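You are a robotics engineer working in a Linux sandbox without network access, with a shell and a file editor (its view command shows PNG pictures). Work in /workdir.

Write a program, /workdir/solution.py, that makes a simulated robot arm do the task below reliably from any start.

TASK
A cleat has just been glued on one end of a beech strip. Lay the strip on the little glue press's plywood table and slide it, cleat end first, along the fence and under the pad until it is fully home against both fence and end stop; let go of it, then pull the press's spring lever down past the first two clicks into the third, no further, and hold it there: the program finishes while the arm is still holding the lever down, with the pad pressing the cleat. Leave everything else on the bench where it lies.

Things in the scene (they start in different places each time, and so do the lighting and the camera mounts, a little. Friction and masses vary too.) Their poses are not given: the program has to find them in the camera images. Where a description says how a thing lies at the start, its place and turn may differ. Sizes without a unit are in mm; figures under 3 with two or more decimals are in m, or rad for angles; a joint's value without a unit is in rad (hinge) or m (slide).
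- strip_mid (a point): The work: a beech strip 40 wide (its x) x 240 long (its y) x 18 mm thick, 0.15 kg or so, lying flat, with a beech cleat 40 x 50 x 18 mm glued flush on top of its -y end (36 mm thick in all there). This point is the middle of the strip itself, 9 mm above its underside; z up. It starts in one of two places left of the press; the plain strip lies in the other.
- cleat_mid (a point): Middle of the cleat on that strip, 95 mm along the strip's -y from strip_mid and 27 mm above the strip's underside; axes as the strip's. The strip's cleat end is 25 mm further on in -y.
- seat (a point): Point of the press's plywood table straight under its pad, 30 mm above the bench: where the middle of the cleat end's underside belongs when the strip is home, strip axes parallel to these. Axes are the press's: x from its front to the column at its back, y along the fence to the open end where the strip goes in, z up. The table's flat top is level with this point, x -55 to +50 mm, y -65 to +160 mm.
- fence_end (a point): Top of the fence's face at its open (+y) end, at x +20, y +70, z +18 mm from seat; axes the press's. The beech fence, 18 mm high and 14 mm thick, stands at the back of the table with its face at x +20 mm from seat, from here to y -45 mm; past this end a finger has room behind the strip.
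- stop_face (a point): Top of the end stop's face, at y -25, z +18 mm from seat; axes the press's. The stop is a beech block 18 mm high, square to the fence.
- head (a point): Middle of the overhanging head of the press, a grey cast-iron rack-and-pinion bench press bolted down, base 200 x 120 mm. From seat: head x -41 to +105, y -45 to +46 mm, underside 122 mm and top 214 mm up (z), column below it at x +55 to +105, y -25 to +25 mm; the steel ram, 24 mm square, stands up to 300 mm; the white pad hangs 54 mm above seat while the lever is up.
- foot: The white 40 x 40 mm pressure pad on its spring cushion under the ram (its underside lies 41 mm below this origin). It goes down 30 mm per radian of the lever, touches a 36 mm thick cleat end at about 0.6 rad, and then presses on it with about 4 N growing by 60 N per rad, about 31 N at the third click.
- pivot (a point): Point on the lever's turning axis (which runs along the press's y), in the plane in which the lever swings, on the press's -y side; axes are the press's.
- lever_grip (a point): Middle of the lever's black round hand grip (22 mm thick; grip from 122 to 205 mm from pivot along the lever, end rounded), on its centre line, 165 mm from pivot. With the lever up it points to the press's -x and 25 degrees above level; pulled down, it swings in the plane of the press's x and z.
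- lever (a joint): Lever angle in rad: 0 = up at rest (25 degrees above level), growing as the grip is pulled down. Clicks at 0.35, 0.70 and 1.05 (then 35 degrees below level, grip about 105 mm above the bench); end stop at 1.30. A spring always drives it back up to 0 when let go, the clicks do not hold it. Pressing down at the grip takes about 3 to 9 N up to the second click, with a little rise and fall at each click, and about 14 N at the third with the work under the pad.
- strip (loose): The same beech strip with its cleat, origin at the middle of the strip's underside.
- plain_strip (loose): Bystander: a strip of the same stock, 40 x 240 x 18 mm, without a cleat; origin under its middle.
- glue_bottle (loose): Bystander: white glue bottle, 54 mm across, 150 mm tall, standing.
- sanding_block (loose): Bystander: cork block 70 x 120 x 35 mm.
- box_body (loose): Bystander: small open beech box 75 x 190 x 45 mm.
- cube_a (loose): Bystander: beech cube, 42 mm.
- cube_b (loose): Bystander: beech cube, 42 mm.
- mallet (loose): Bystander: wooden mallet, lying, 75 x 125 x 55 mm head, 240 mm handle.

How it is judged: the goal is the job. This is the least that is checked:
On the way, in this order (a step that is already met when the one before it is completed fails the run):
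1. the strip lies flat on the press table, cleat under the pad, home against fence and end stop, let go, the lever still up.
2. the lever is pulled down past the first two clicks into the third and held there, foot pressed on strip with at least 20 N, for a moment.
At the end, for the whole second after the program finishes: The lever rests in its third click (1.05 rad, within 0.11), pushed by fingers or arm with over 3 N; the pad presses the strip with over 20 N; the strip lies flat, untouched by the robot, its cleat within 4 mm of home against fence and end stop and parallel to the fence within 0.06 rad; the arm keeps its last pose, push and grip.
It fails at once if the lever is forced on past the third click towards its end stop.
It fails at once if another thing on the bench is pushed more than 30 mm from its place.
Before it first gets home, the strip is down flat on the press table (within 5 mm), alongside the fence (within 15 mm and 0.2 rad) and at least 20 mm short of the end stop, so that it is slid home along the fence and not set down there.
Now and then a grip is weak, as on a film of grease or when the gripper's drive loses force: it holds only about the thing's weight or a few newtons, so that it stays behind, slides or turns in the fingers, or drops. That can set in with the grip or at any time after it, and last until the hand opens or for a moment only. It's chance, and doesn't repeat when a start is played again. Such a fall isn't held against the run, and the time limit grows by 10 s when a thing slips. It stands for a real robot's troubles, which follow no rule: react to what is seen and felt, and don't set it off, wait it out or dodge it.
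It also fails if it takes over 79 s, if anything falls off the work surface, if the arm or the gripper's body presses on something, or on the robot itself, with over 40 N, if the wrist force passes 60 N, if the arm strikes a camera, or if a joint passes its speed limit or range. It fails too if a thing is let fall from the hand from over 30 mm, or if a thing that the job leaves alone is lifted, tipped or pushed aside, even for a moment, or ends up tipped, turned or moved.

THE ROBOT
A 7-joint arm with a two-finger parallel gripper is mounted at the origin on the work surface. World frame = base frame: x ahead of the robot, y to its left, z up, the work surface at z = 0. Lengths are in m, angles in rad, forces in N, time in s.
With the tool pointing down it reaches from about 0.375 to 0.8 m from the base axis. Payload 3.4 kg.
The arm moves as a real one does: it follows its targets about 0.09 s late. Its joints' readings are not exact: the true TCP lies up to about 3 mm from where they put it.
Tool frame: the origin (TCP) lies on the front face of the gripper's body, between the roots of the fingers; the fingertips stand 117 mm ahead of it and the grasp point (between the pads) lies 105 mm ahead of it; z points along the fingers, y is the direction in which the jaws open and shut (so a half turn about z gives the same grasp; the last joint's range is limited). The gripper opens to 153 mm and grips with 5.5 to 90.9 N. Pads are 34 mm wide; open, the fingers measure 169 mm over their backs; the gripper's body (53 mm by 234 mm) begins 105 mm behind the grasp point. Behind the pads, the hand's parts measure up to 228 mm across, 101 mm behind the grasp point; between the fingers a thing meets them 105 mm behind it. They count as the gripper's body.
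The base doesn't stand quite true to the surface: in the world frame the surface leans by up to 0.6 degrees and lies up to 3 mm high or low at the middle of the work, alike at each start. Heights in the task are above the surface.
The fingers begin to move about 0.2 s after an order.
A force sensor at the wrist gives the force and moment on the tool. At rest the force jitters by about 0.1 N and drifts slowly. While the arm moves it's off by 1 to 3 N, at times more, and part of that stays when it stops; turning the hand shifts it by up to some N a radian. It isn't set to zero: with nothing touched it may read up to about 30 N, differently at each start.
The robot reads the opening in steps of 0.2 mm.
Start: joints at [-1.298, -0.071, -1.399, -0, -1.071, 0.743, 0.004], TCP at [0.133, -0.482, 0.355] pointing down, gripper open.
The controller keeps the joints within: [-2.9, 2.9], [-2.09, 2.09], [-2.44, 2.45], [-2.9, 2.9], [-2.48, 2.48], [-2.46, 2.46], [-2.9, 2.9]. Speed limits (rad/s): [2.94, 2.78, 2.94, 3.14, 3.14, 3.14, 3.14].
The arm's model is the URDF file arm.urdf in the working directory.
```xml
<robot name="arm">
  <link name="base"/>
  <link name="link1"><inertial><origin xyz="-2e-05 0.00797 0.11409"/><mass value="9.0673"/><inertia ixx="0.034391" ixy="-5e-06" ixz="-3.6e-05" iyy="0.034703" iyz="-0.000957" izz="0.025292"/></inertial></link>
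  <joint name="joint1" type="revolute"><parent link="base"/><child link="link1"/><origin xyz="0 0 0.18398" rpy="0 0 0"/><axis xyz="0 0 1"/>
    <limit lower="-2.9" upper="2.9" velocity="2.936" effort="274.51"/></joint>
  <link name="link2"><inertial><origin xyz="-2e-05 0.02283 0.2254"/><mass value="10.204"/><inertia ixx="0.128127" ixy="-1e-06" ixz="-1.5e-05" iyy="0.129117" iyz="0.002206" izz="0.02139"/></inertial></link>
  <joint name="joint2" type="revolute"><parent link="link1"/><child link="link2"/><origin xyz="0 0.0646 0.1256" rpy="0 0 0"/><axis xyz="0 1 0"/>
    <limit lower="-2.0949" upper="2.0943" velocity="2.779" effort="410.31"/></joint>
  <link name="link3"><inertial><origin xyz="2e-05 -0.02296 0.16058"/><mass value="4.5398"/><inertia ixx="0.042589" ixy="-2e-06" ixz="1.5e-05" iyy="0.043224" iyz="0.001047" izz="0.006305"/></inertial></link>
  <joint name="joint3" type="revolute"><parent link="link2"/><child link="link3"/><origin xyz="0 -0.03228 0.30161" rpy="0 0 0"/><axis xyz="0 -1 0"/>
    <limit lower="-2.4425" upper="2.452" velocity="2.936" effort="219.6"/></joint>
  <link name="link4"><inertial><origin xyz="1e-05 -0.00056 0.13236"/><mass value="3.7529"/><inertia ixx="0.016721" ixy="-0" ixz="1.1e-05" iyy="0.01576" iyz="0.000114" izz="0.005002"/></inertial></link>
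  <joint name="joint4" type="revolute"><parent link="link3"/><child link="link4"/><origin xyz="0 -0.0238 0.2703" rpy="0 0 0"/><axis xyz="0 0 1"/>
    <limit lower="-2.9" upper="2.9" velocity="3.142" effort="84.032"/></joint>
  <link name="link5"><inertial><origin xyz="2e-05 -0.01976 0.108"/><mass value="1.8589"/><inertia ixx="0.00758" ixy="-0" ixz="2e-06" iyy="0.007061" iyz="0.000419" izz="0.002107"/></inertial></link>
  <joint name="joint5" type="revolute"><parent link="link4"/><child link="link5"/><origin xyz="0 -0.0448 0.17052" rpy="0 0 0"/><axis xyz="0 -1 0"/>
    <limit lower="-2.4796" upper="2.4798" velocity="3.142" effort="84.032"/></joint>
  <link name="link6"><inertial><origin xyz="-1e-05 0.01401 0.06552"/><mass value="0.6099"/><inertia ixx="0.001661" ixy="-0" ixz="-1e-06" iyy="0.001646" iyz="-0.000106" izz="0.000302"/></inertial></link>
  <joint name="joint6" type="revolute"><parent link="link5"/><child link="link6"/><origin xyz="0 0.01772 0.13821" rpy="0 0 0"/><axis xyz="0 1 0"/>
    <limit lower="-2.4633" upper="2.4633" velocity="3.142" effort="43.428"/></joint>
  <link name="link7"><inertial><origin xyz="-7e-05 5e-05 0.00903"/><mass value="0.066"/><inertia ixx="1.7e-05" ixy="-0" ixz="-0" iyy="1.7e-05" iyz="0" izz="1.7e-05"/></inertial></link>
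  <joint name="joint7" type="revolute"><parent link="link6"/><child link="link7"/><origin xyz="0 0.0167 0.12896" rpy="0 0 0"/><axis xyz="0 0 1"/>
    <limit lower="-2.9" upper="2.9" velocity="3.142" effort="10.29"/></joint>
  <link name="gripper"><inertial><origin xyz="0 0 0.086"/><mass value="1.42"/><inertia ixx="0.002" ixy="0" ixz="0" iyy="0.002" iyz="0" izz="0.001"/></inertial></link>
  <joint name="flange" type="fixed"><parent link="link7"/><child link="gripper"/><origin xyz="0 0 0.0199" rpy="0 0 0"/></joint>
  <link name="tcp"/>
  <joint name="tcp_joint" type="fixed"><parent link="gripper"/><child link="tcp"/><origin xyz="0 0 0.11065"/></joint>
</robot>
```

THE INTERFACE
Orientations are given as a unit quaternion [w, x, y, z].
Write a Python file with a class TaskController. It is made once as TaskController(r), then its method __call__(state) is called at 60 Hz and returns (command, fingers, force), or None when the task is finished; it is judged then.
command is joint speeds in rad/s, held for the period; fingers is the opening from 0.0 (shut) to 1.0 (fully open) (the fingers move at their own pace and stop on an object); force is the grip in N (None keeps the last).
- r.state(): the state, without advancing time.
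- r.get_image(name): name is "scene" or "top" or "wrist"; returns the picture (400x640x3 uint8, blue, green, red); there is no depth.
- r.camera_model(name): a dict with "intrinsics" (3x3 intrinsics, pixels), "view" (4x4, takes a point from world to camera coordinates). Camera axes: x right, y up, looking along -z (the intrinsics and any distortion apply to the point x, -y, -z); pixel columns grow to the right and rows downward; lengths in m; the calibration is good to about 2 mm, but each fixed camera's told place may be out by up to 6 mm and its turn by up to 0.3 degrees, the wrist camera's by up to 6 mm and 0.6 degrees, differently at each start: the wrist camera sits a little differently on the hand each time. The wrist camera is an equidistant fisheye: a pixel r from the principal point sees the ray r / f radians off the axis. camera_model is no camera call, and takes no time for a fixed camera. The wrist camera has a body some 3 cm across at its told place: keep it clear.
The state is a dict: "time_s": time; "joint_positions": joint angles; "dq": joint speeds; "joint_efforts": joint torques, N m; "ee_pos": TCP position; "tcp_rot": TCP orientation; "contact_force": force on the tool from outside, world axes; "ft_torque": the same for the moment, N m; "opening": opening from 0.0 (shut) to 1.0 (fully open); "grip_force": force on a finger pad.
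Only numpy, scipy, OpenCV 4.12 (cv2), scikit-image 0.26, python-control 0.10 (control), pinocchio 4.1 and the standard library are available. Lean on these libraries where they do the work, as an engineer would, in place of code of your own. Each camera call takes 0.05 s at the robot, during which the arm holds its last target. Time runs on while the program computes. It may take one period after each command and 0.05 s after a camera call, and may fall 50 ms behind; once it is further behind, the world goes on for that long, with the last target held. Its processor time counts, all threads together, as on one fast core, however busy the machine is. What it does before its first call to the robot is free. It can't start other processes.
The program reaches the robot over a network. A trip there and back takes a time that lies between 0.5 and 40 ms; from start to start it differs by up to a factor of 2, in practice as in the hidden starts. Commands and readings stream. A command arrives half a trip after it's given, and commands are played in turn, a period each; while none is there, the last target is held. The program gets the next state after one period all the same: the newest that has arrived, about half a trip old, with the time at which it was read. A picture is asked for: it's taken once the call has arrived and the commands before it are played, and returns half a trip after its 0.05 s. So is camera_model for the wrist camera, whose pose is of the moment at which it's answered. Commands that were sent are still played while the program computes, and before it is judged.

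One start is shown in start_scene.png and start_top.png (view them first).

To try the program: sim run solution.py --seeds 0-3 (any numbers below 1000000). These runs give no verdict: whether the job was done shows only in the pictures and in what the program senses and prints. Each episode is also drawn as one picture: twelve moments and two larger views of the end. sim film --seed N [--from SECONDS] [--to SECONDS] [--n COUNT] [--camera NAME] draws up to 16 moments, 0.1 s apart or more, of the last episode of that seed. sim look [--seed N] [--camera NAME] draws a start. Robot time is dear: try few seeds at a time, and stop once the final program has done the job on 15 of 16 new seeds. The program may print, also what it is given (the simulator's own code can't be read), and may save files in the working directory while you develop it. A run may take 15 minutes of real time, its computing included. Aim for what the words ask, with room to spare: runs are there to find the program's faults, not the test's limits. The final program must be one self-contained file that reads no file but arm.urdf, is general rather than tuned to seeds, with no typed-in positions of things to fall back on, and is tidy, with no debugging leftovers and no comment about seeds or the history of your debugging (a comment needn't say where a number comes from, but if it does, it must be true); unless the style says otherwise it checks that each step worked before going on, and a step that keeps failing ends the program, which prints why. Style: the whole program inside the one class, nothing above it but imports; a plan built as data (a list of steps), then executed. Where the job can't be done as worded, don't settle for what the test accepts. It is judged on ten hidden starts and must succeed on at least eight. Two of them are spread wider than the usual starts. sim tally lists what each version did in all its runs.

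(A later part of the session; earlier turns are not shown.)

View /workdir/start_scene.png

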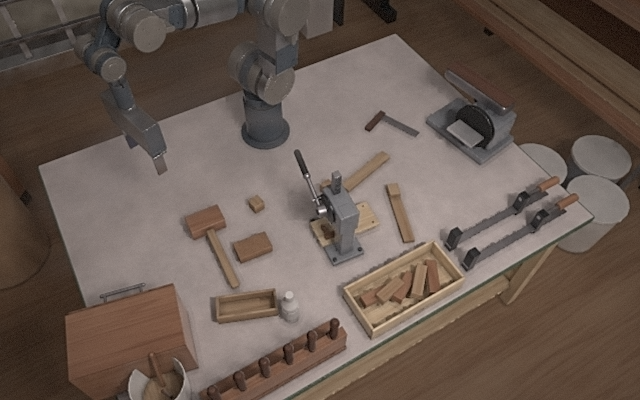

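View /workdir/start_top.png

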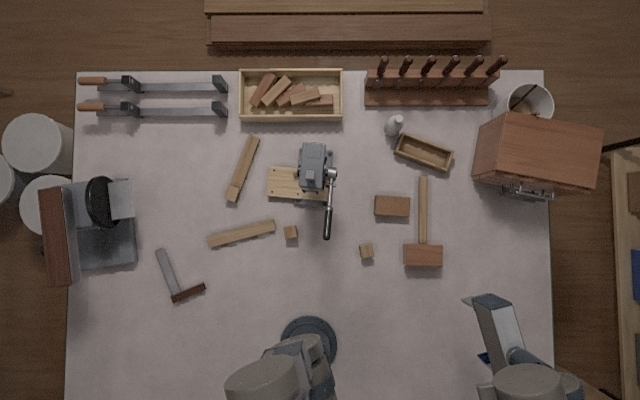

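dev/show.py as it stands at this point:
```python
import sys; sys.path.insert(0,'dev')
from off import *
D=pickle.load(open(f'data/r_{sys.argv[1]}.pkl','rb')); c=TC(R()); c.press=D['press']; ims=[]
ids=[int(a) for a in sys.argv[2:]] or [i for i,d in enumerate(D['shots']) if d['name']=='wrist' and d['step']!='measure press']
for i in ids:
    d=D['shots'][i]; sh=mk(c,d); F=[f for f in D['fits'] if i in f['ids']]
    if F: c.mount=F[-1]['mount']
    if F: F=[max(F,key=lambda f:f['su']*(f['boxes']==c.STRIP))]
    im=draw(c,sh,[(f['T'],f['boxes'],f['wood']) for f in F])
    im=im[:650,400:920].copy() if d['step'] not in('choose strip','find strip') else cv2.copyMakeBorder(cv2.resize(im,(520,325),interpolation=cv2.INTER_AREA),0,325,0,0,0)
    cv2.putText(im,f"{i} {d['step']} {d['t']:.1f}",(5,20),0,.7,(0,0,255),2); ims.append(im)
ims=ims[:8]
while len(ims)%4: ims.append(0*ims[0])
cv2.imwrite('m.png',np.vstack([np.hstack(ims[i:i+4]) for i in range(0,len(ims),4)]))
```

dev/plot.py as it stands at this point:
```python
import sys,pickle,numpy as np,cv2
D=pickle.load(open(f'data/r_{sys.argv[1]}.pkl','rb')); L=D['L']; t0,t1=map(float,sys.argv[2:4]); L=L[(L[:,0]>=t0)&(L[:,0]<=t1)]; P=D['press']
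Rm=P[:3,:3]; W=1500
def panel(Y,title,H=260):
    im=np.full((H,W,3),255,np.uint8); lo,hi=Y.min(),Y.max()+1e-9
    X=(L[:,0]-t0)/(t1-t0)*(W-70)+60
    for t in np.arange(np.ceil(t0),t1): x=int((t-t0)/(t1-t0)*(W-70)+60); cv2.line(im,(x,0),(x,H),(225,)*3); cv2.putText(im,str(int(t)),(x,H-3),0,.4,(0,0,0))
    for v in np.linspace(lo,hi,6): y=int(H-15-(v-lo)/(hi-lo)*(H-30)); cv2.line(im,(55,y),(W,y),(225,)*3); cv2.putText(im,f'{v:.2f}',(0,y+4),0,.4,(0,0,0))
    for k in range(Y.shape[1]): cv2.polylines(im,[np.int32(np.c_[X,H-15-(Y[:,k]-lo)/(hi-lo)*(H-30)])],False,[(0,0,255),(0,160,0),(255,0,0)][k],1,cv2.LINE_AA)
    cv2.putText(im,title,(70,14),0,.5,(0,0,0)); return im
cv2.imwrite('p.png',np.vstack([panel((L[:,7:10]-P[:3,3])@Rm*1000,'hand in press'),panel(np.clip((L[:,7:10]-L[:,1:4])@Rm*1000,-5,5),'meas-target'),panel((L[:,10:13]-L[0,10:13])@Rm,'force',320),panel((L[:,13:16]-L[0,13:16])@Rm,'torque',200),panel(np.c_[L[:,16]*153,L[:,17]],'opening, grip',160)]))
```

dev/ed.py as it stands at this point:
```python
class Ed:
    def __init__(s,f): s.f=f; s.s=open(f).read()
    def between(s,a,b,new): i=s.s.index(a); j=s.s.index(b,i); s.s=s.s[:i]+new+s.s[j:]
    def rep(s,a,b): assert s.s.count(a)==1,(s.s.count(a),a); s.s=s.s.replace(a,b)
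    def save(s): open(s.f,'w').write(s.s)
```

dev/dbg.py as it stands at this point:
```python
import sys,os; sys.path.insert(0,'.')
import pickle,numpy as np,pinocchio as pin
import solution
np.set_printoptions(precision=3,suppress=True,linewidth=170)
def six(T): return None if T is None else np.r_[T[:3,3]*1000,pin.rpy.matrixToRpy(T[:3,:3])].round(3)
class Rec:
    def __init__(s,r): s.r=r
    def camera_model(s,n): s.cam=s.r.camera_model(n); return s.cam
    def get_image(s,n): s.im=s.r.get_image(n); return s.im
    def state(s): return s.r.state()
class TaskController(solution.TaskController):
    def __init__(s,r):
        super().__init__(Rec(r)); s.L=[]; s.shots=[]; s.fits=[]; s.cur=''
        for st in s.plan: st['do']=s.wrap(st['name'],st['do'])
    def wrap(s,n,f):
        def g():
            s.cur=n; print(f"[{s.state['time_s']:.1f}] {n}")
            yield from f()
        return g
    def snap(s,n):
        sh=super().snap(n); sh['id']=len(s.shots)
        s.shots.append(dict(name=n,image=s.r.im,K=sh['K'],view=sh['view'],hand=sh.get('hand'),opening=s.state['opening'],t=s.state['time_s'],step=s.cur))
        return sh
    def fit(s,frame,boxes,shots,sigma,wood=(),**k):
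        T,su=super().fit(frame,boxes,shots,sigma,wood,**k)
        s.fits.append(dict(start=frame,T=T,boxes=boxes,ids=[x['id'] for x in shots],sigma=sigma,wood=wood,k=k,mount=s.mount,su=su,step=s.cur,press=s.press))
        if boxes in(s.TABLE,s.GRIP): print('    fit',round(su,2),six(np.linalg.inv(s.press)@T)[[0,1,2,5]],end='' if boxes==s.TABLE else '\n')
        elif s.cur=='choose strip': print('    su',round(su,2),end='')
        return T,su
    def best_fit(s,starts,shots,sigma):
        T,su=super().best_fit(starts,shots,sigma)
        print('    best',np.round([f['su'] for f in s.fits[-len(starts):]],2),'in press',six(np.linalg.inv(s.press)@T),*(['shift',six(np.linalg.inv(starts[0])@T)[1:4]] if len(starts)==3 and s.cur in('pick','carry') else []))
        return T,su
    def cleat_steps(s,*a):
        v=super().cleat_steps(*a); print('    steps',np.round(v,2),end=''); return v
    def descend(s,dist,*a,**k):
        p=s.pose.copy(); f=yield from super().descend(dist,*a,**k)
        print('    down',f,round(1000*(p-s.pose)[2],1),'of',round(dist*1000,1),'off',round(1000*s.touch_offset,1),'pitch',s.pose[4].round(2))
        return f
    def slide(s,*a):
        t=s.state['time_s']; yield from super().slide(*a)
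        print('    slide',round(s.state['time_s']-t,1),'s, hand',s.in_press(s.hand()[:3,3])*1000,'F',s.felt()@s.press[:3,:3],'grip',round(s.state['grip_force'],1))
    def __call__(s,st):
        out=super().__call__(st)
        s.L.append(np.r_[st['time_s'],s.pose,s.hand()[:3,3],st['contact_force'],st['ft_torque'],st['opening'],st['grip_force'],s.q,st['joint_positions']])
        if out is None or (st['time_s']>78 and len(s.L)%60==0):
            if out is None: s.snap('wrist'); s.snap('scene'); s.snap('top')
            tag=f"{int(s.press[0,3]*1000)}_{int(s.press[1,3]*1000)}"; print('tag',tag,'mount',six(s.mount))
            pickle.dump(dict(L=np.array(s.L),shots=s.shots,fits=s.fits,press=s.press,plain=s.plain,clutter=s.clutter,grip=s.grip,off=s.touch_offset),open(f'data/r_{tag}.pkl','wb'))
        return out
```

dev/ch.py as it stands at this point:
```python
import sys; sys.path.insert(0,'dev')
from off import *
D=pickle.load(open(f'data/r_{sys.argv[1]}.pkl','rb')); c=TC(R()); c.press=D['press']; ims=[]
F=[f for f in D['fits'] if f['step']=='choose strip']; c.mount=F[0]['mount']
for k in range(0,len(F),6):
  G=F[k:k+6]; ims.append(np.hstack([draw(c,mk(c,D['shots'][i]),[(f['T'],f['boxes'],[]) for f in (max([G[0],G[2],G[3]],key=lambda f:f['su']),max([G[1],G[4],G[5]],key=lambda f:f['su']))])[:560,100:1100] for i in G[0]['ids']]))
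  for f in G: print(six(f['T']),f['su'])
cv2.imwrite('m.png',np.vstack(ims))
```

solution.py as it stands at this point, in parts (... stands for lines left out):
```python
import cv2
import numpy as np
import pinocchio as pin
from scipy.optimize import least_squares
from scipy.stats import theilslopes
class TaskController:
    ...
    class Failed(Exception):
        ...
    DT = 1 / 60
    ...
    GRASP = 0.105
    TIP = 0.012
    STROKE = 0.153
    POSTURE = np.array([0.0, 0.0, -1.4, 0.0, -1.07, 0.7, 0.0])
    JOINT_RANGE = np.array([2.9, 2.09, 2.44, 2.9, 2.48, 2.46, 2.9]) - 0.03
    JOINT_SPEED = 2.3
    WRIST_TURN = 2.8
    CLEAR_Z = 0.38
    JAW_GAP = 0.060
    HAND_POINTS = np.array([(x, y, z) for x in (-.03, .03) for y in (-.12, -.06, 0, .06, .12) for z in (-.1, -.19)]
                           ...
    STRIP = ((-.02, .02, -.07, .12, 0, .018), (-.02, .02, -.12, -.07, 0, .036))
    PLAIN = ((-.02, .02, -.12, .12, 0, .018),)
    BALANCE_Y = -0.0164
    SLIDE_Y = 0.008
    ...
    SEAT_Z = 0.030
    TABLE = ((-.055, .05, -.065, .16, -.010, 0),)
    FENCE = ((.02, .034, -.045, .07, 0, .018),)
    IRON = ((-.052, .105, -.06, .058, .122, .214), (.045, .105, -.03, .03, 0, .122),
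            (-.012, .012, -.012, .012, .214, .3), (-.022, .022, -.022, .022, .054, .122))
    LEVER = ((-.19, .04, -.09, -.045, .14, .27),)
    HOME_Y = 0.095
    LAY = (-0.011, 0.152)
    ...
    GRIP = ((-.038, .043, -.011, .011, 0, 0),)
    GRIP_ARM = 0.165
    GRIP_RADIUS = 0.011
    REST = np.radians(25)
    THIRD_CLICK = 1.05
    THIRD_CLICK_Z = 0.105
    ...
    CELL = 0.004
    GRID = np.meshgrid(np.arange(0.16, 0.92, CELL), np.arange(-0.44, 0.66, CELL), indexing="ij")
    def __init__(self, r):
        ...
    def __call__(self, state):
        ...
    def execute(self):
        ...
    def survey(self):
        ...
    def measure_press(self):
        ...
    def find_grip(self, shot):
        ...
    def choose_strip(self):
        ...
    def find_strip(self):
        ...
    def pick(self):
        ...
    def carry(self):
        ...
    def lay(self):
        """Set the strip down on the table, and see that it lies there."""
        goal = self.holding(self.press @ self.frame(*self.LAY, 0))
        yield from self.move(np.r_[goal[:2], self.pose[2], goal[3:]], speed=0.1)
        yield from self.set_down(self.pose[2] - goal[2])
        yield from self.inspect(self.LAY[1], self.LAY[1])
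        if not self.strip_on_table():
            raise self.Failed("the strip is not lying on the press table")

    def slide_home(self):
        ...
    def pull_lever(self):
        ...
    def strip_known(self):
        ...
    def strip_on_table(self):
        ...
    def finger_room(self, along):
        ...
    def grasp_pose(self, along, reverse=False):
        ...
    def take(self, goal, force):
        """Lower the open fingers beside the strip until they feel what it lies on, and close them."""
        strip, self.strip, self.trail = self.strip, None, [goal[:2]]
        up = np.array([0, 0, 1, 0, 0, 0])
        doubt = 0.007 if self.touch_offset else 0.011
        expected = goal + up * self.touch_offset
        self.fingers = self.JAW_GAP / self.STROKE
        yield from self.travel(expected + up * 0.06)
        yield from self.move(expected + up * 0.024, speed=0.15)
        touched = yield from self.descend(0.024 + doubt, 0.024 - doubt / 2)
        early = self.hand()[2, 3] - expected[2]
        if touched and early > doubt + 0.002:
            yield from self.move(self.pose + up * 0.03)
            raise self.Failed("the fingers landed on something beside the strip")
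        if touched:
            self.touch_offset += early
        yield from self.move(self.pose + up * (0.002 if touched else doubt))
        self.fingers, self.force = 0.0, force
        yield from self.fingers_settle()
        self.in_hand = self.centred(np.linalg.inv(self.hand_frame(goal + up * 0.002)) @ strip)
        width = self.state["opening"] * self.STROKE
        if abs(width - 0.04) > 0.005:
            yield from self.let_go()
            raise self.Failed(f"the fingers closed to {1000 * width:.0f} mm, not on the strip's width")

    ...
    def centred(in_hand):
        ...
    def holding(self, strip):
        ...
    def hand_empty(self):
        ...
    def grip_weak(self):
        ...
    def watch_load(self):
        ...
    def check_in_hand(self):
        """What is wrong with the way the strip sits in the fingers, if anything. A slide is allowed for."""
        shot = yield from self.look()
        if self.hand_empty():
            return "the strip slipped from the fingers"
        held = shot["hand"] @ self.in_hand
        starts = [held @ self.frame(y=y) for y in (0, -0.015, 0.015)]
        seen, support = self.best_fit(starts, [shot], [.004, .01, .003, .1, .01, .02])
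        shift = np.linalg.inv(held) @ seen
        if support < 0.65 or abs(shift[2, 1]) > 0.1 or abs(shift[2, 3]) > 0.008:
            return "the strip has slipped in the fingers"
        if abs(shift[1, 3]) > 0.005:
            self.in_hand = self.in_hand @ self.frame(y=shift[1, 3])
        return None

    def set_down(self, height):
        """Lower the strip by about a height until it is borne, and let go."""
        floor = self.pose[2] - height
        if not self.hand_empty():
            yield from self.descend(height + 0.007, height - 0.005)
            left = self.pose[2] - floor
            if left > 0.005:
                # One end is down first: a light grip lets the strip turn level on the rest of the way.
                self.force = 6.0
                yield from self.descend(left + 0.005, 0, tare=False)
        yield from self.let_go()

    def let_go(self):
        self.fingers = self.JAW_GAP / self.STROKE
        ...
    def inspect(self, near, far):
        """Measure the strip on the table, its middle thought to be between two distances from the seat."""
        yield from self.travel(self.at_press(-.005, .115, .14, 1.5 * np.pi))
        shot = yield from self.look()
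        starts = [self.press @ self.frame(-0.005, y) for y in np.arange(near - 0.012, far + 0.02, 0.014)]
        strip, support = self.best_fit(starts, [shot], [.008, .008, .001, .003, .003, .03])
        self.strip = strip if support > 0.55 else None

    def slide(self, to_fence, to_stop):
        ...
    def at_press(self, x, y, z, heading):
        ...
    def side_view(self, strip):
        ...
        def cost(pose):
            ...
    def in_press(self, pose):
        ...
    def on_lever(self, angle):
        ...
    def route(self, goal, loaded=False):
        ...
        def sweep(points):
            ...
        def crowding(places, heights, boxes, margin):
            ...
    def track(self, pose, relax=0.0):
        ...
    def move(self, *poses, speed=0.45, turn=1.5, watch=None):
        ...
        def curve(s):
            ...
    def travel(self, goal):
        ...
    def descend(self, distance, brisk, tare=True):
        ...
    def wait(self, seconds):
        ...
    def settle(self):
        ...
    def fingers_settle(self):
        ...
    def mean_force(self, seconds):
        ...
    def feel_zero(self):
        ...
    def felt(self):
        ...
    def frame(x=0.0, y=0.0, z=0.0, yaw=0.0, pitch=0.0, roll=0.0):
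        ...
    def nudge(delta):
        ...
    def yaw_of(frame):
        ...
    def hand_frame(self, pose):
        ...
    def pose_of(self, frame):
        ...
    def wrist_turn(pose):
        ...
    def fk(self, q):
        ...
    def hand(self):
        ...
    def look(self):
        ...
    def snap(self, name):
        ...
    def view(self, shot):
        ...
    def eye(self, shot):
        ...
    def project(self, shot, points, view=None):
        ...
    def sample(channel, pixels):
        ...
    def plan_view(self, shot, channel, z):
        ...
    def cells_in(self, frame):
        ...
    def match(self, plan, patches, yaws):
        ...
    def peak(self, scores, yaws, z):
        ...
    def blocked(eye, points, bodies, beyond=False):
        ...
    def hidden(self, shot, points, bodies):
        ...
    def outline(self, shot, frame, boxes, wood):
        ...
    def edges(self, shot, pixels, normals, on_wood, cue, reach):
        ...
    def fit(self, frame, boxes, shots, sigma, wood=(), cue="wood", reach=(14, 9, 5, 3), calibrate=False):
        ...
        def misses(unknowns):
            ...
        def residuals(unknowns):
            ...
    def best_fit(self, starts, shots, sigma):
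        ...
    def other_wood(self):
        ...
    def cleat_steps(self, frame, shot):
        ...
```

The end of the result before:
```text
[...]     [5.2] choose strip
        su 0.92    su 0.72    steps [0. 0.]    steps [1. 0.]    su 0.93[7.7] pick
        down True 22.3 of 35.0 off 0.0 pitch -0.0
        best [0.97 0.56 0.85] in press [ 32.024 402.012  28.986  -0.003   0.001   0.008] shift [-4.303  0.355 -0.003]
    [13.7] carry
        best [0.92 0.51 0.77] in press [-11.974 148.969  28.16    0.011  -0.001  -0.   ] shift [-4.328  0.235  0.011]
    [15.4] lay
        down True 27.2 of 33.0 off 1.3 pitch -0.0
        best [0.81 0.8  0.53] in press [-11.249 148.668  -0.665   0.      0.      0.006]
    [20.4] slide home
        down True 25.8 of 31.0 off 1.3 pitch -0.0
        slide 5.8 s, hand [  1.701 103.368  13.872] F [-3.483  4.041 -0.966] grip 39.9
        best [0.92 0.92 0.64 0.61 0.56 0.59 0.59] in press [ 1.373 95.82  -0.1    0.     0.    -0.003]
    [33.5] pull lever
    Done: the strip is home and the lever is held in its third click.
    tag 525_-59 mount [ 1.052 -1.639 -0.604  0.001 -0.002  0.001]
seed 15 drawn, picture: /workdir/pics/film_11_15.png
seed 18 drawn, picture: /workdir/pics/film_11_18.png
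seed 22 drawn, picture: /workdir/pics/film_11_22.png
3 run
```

```bash
cd /workdir; python3 dev/show.py 558_-28; python3 dev/plot.py 558_-28 14 38; sim film --seed 18 --from 10 --to 25 --n 12 --camera scene
```

View /workdir/m.png

View /workdir/p.png

```text
picture: /workdir/pics/part_0_18.png
```

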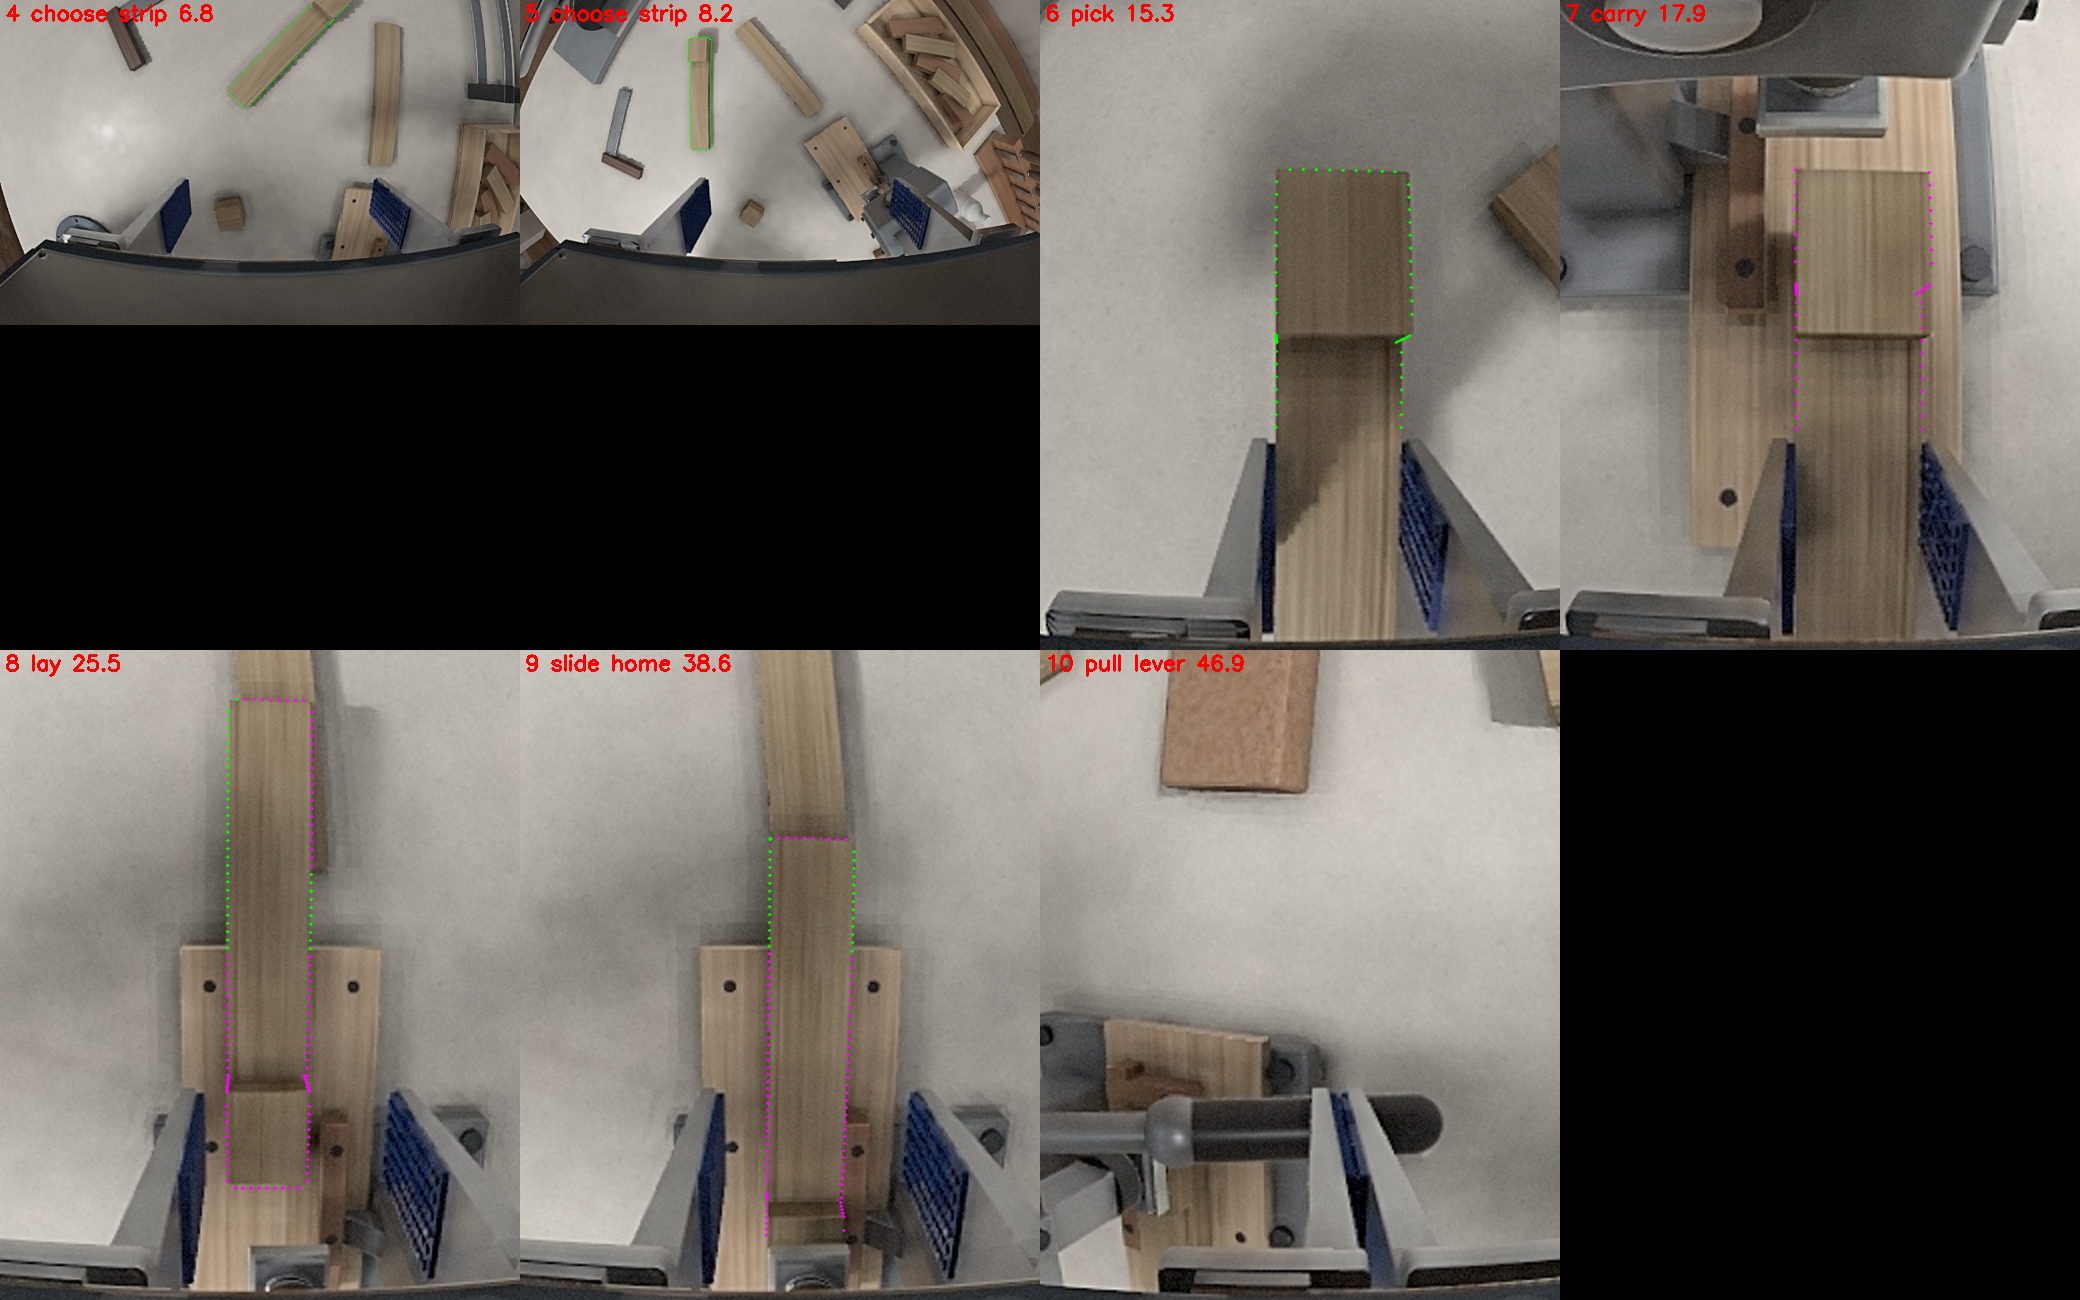

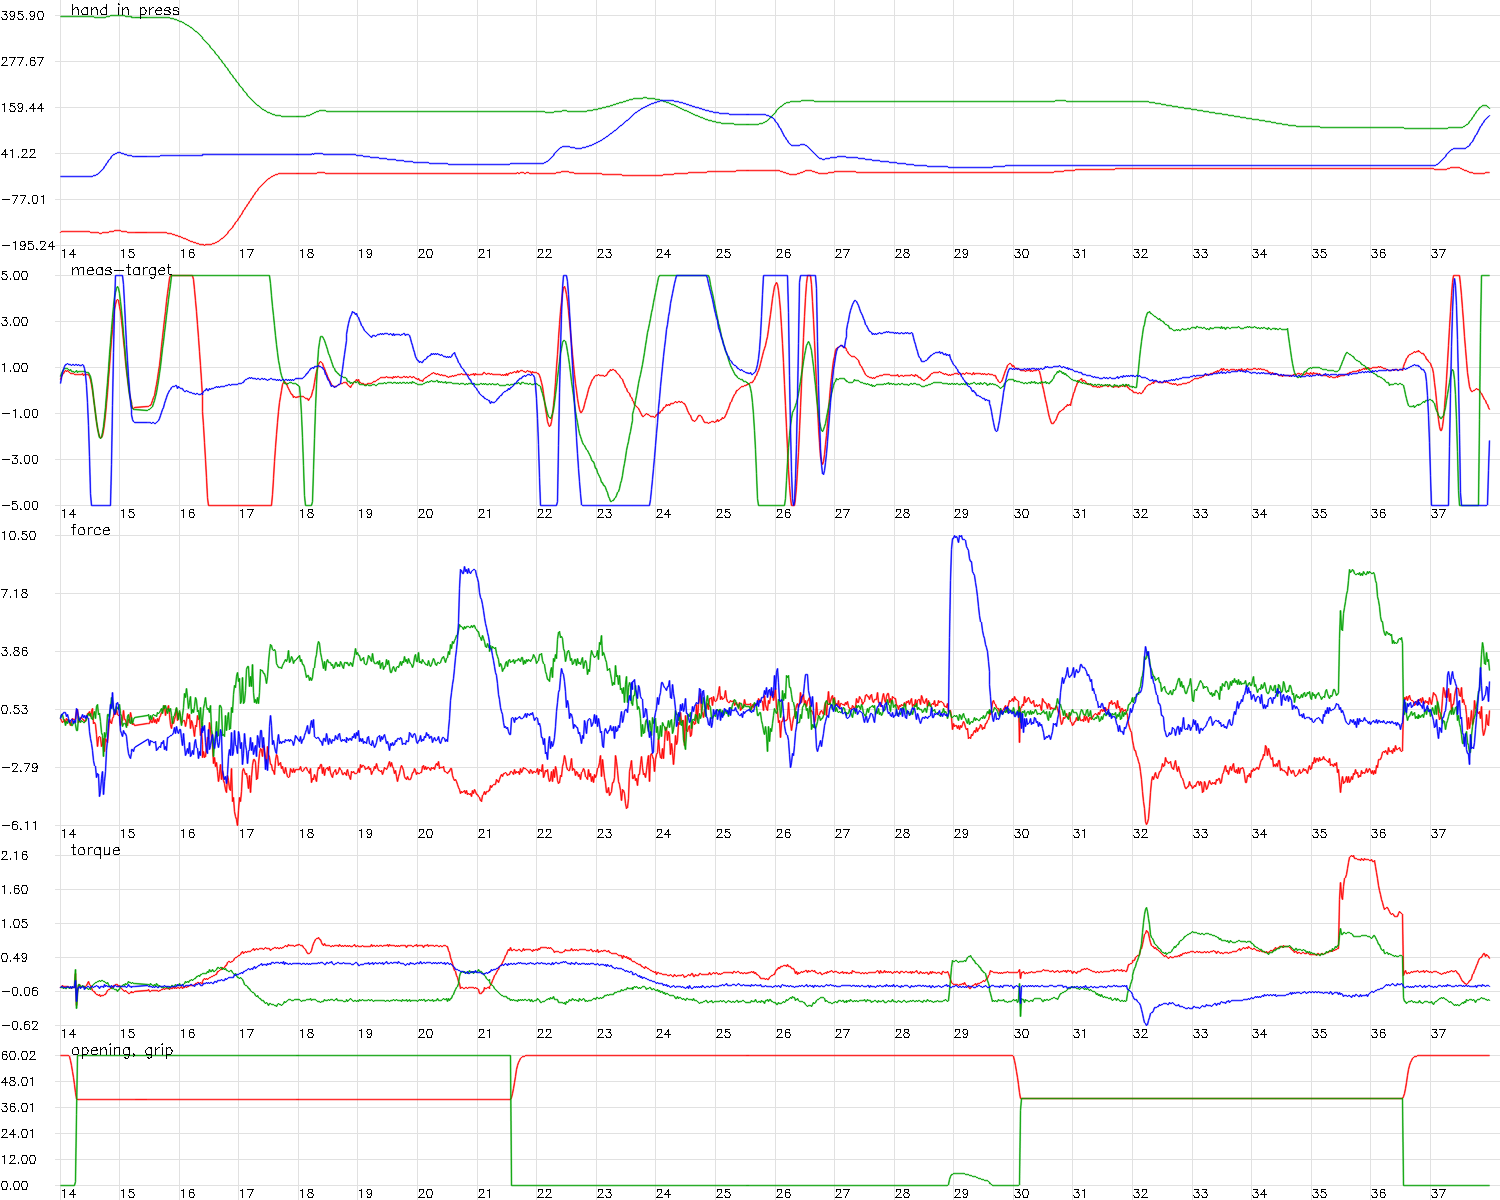

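```bash
cd /workdir; python3 - <<'E'
import sys; sys.path.insert(0,'dev')
from ed import Ed
e=Ed('solution.py')
e.between("        starts = [held @ self.frame(y=y) for y in (0, -0.015","        shift = np.linalg.inv(held)",'''        sigma = [.004, .01, .003, .1, .01, .02]
        seen, support = self.best_fit([held], [shot], sigma)
        if support < 0.7:
            seen, support = self.best_fit([held @ self.frame(y=y) for y in (-0.012, 0.012)], [shot], sigma)
''')
e.rep("if support < 0.65 or abs(shift[2, 1])","if support < 0.7 or abs(shift[2, 1])")
e.rep("        if abs(shift[1, 3]) > 0.005:","        if abs(shift[1, 3]) > 0.006:")
e.rep('''        """Measure the strip on the table, its middle thought to be between two distances from the seat."""''','''        """Measure the strip on the table, its middle thought to be between two distances from the seat.

        The table is measured in the same picture, so that the camera's errors cancel.
        """''')
e.rep("        starts = [self.press @ self.frame(-0.005, y)","""        self.press, _ = self.fit(self.press, self.TABLE, [shot], [.002, .002, 1e-4, 1e-4, 1e-4, .002], reach=(5, 3))
        starts = [self.press @ self.frame(-0.005, y)""")
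e.rep("        yield from self.set_down(self.pose[2] - goal[2])\n","""        borne_at = yield from self.set_down(self.pose[2] - goal[2])
        self.touch_offset += np.clip(borne_at - goal[2], -0.007, 0.007)
""")
e.rep('''until it is borne, and let go."""''','''until it is borne, and let go. Gives the hand's height there."""''')
e.rep('''tare=False)
        yield from self.let_go()
''','''tare=False)
        borne_at = self.pose[2]
        yield from self.let_go()
        return borne_at
''')
e.rep("doubt = 0.007 if self.touch_offset else 0.011","doubt = 0.008 if self.touch_offset else 0.011")
e.save()
e=Ed('dev/dbg.py')
e.rep("if len(starts)==3 and s.cur","if s.cur")
e.rep("if boxes in(s.TABLE,s.GRIP):","if boxes in(s.TABLE,s.GRIP) and s.cur=='measure press':")
e.save()
E
cat > dev/inj.py <<'E'
import sys; sys.path.insert(0,'dev')
import dbg,numpy as np
class Base(dbg.TaskController):
    FRAC=.5; done=False; t0=None; g=None
    def route(s,goal,loaded=False):
        if loaded: s.g=(s.pose.copy(),goal.copy())
        return super().route(goal,loaded)
    def __call__(s,st):
        out=super().__call__(st)
        if s.cur=='carry' and s.t0 is None and s.g is not None:
            a,b=s.g
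            if np.linalg.norm(s.pose[:2]-b[:2])<(1-s.FRAC)*np.linalg.norm(a[:2]-b[:2]): s.t0=st['time_s']; print('  INJECT',s.t0)
        if out is not None and s.t0 is not None and st['time_s']<s.t0+.15: out=(out[0],.044/.153,out[2])
        return out
E
for f in 1 5; do printf "import sys; sys.path.insert(0,'dev')\nimport inj\nclass TaskController(inj.Base): FRAC=.$f\n" > dev/inj$f.py; done
sim run dev/inj1.py --seeds 4,7; sim run dev/inj5.py --seeds 9,21
```

```text
seed 4: ran (54.82 s, 0.89 s of it while the program computed)
  peaks (forces smoothed over 0.04 s; joint_speed as a share of its limit): {'wrist_N': 22.12, 'joint_speed': 0.73}
  printed:
    [0.0] survey
    [0.1] measure press
        fit 0.85 [ 1.83   2.688 -1.941 -0.014]    fit 0.81 [-134.8    -60.804  239.741    0.002]
    [5.3] choose strip
        su 0.6    su 0.69    steps [0. 0.]    steps [0. 1.]    su 0.71[8.4] pick
        down True 12.7 of 35.0 off 0.0 pitch -0.0
        best [0.98] in press [-78.923 342.114  35.943  -0.039  -0.001  -1.848] shift [-1.828 -2.65  -0.037]
    [13.5] carry
      INJECT 14.45
    14.9 s, carry: the strip fell from the fingers
    [14.9] find strip
        best [0.75 0.75 0.75 0.75 0.9  0.9  0.9  0.9 ] in press [-37.407 273.914 -39.544  -0.001   0.011  -0.433]
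        steps [1. 0.][18.3] pick
        down True 26.5 of 32.0 off 10.9 pitch -0.0
        best [0.99] in press [-39.927 271.227  33.063  -0.037   0.002  -0.433] shift [-2.693 -2.555 -0.034]
    [24.9] carry
        best [0.98] in press [-11.267 149.856  32.172  -0.04   -0.     -0.001] shift [-2.682 -2.377 -0.04 ]
    [26.0] lay
        down False 33.0 of 33.0 off 8.1 pitch -0.0
        best [0.66 0.63 0.46] in press [-11.932 148.092  -0.086  -0.      0.     -0.004]
    [31.1] slide home
        down True 26.0 of 32.0 off 1.1 pitch -0.0
        slide 6.3 s, hand [  1.378 100.998  14.137] F [-3.011  4.051 -0.034] grip 40.0
        best [0.85 0.85 0.57 0.54 0.52 0.55 0.49] in press [ 0.34  95.034 -0.175  0.    -0.     0.003]
    [45.0] pull lever
    Done: the strip is home and the lever is held in its third click.
    tag 590_-110 mount [ 0.177 -0.228 -0.511  0.002 -0.004  0.   ]
seed 7: ran (57.58 s, 0.92 s of it while the program computed)
  peaks (forces smoothed over 0.04 s; joint_speed as a share of its limit): {'wrist_N': 13.41, 'joint_speed': 0.73}
  printed:
    [0.0] survey
    [0.1] measure press
        fit 0.91 [ 0.602  5.629  1.751 -0.022]    fit 0.84 [-135.804  -57.94   239.411    0.   ]
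    [5.5] choose strip
        su 0.88    su 0.72    steps [0. 0.]    steps [0. 1.]    su 0.75[8.1] pick
        down True 25.6 of 35.0 off 0.0 pitch -0.0
        best [0.97] in press [-53.021 417.165  23.612  -0.025  -0.002  -2.402] shift [ 3.37   2.005 -0.024]
    [16.1] carry
      INJECT 16.7417
    17.2 s, carry: the strip fell from the fingers
    [17.2] find strip
        best [0.68 0.68 0.68 0.68 0.87 0.87 0.87 0.87] in press [-36.716 345.136 -32.07   -0.007   0.077  -1.948]
        steps [1. 0.][20.6] pick
        down True 24.8 of 32.0 off -2.0 pitch -0.01
        best [0.96] in press [-37.178 343.553  23.15   -0.042  -0.002  -1.941] shift [ 0.824  2.016 -0.034]
    [26.8] carry
        best [0.95] in press [-11.679 152.508  23.759  -0.011  -0.001   0.   ] shift [ 0.965  0.678 -0.011]
    [28.9] lay
        down True 25.9 of 33.0 off -3.2 pitch -0.0
        best [0.71 0.7  0.48] in press [-11.903 152.117  -0.197   0.     -0.      0.01 ]
    [33.9] slide home
        down True 25.4 of 32.0 off -3.1 pitch 0.0
        slide 6.4 s, hand [  2.028 102.243  10.272] F [-3.132  4.356 -0.994] grip 39.9
        best [0.92 0.92 0.63 0.6  0.55 0.61 0.57] in press [ 1.11  94.836 -0.157  0.     0.     0.002]
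    [47.8] pull lever
    Done: the strip is home and the lever is held in its third click.
    tag 577_-82 mount [-1.4   -0.633  0.4   -0.005 -0.004  0.   ]
seed 4 drawn, picture: /workdir/pics/film_13_4.png
seed 7 drawn, picture: /workdir/pics/film_13_7.png
2 run
seed 9: ran (56.89 s, 0.86 s of it while the program computed)
  peaks (forces smoothed over 0.04 s; joint_speed as a share of its limit): {'wrist_N': 13.87, 'joint_speed': 0.72}
  printed:
    [0.0] survey
    [0.1] measure press
        fit 0.84 [-8.889  0.262  0.21  -0.017]    fit 0.82 [-137.636  -61.917  239.248    0.003]
    [5.2] choose strip
        su 0.96    su 0.82    steps [0. 0.]    steps [0. 1.]    su 0.86[8.0] pick
        down True 25.0 of 35.0 off 0.0 pitch -0.0
        best [0.97] in press [ 26.735 443.64   26.447   0.023   0.001  -0.989] shift [-3.407  2.205  0.026]
    [14.2] carry
      INJECT 15.6083
    16.1 s, carry: the strip fell from the fingers
    [16.1] find strip
        best [0.69 0.68 0.71 0.71 0.57 0.58 0.6  0.6 ] in press [-17.195 187.876  -4.124  -0.074   0.008  -0.065]
        steps [1. 0.][20.2] pick
        down True 23.6 of 32.0 off -1.4 pitch -0.08
        best [0.95] in press [-16.732 188.494  35.757  -0.135   0.003  -0.053] shift [ 0.869  2.505 -0.06 ]
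    [28.0] carry
        best [0.82] in press [ -9.83  153.185  26.713  -0.018  -0.002   0.009] shift [ 0.454  1.36  -0.018]
    [29.5] lay
        down True 25.5 of 33.0 off -1.5 pitch -0.0
        best [0.78 0.79 0.48] in press [ -9.461 152.746  -0.249   0.      0.      0.011]
    [34.4] slide home
        down True 25.5 of 32.0 off -1.1 pitch -0.0
        slide 5.5 s, hand [  0.313 103.714  11.982] F [-3.163  4.07   0.02 ] grip 40.0
        best [0.9  0.9  0.61 0.6  0.57 0.54 0.43] in press [ 0.661 95.371 -0.005  0.     0.    -0.005]
    [47.1] pull lever
    Done: the strip is home and the lever is held in its third click.
    tag 542_-72 mount [ 0.884 -0.7   -0.014  0.005 -0.005 -0.   ]
seed 21: ran (74.03 s, 1.82 s of it while the program computed)
  peaks (forces smoothed over 0.04 s; joint_speed as a share of its limit): {'wrist_N': 14.75, 'joint_speed': 0.76}
  printed:
    [0.0] survey
    [0.1] measure press
        fit 0.9 [-6.915 -3.082  1.218 -0.037]    fit 0.84 [-138.211  -57.989  237.759    0.   ]
    [5.4] choose strip
        su 0.72    su 0.72    steps [0. 0.]    steps [0. 1.]    su 0.79[8.5] pick
        down True 27.5 of 35.0 off 0.0 pitch -0.0
        best [0.96] in press [-150.275  284.162   23.272   -0.027   -0.      -0.721] shift [-1.538  2.878 -0.024]
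    [15.0] carry
      INJECT 15.8083
    17.8 s, carry: the strip slipped from the fingers
    [17.8] find strip
        best [0.19 0.24 0.21 0.3  0.34 0.27 0.38 0.28] in press [-20.112 131.602 -15.778  -0.046   0.014  -3.09 ]
        steps [0.1 0. ]21.8 s, find strip: the strip does not lie cleat up
    [21.8] find strip
        best [0.2  0.24 0.3  0.28 0.33 0.24 0.46 0.28] in press [-23.08  127.219  -7.914   0.041   0.026  -3.121]
        steps [0.1 0. ]26.0 s, find strip: the strip does not lie cleat up
    [26.0] find strip
        best [0.18 0.24 0.25 0.29 0.33 0.23 0.47 0.26] in press [-24.127 127.589  -5.796   0.055   0.039  -3.137]
        steps [0.  0.4]    best [0.57] in press [-25.941 129.957  -3.57    0.002  -0.038  -0.015]
    [30.2] slide home
        down True 21.1 of 32.0 off -3.8 pitch 0.0
        slide 6.3 s, hand [ 1.797 97.696 10.328] F [-3.866  1.428  0.25 ] grip 39.9
        best [0.57 0.6  0.85 0.85 0.59 0.57] in press [  1.175 117.396   0.021   0.      0.     -0.004]
    45.7 s, slide home: the cleat is 22.4 mm from home and 0.004 rad askew
    [45.7] slide home
        down True 26.9 of 32.0 off -1.3 pitch -0.0
        slide 0.0 s, hand [  0.071 125.071  11.023] F [ 0.449 -0.133 -0.088] grip 2.6
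        best [0.84 0.84 0.57] in press [ -3.786 116.582   0.051   0.     -0.      0.01 ]
    52.9 s, slide home: the cleat is 21.8 mm from home and 0.010 rad askew
    [52.9] slide home
        down True 23.5 of 32.0 off -4.7 pitch -0.0
        slide 4.2 s, hand [  1.821 102.912  10.869] F [-2.678  4.085 -0.618] grip 39.9
        best [0.87 0.87 0.59 0.55] in press [ 0.833 94.982 -0.     0.    -0.    -0.003]
    [64.3] pull lever
    Done: the strip is home and the lever is held in its third click.
    tag 568_34 mount [ 0.591  1.423  0.493  0.001 -0.006 -0.002]
seed 9 drawn, picture: /workdir/pics/film_15_9.png
seed 21 drawn, picture: /workdir/pics/film_15_21.png
2 run
```

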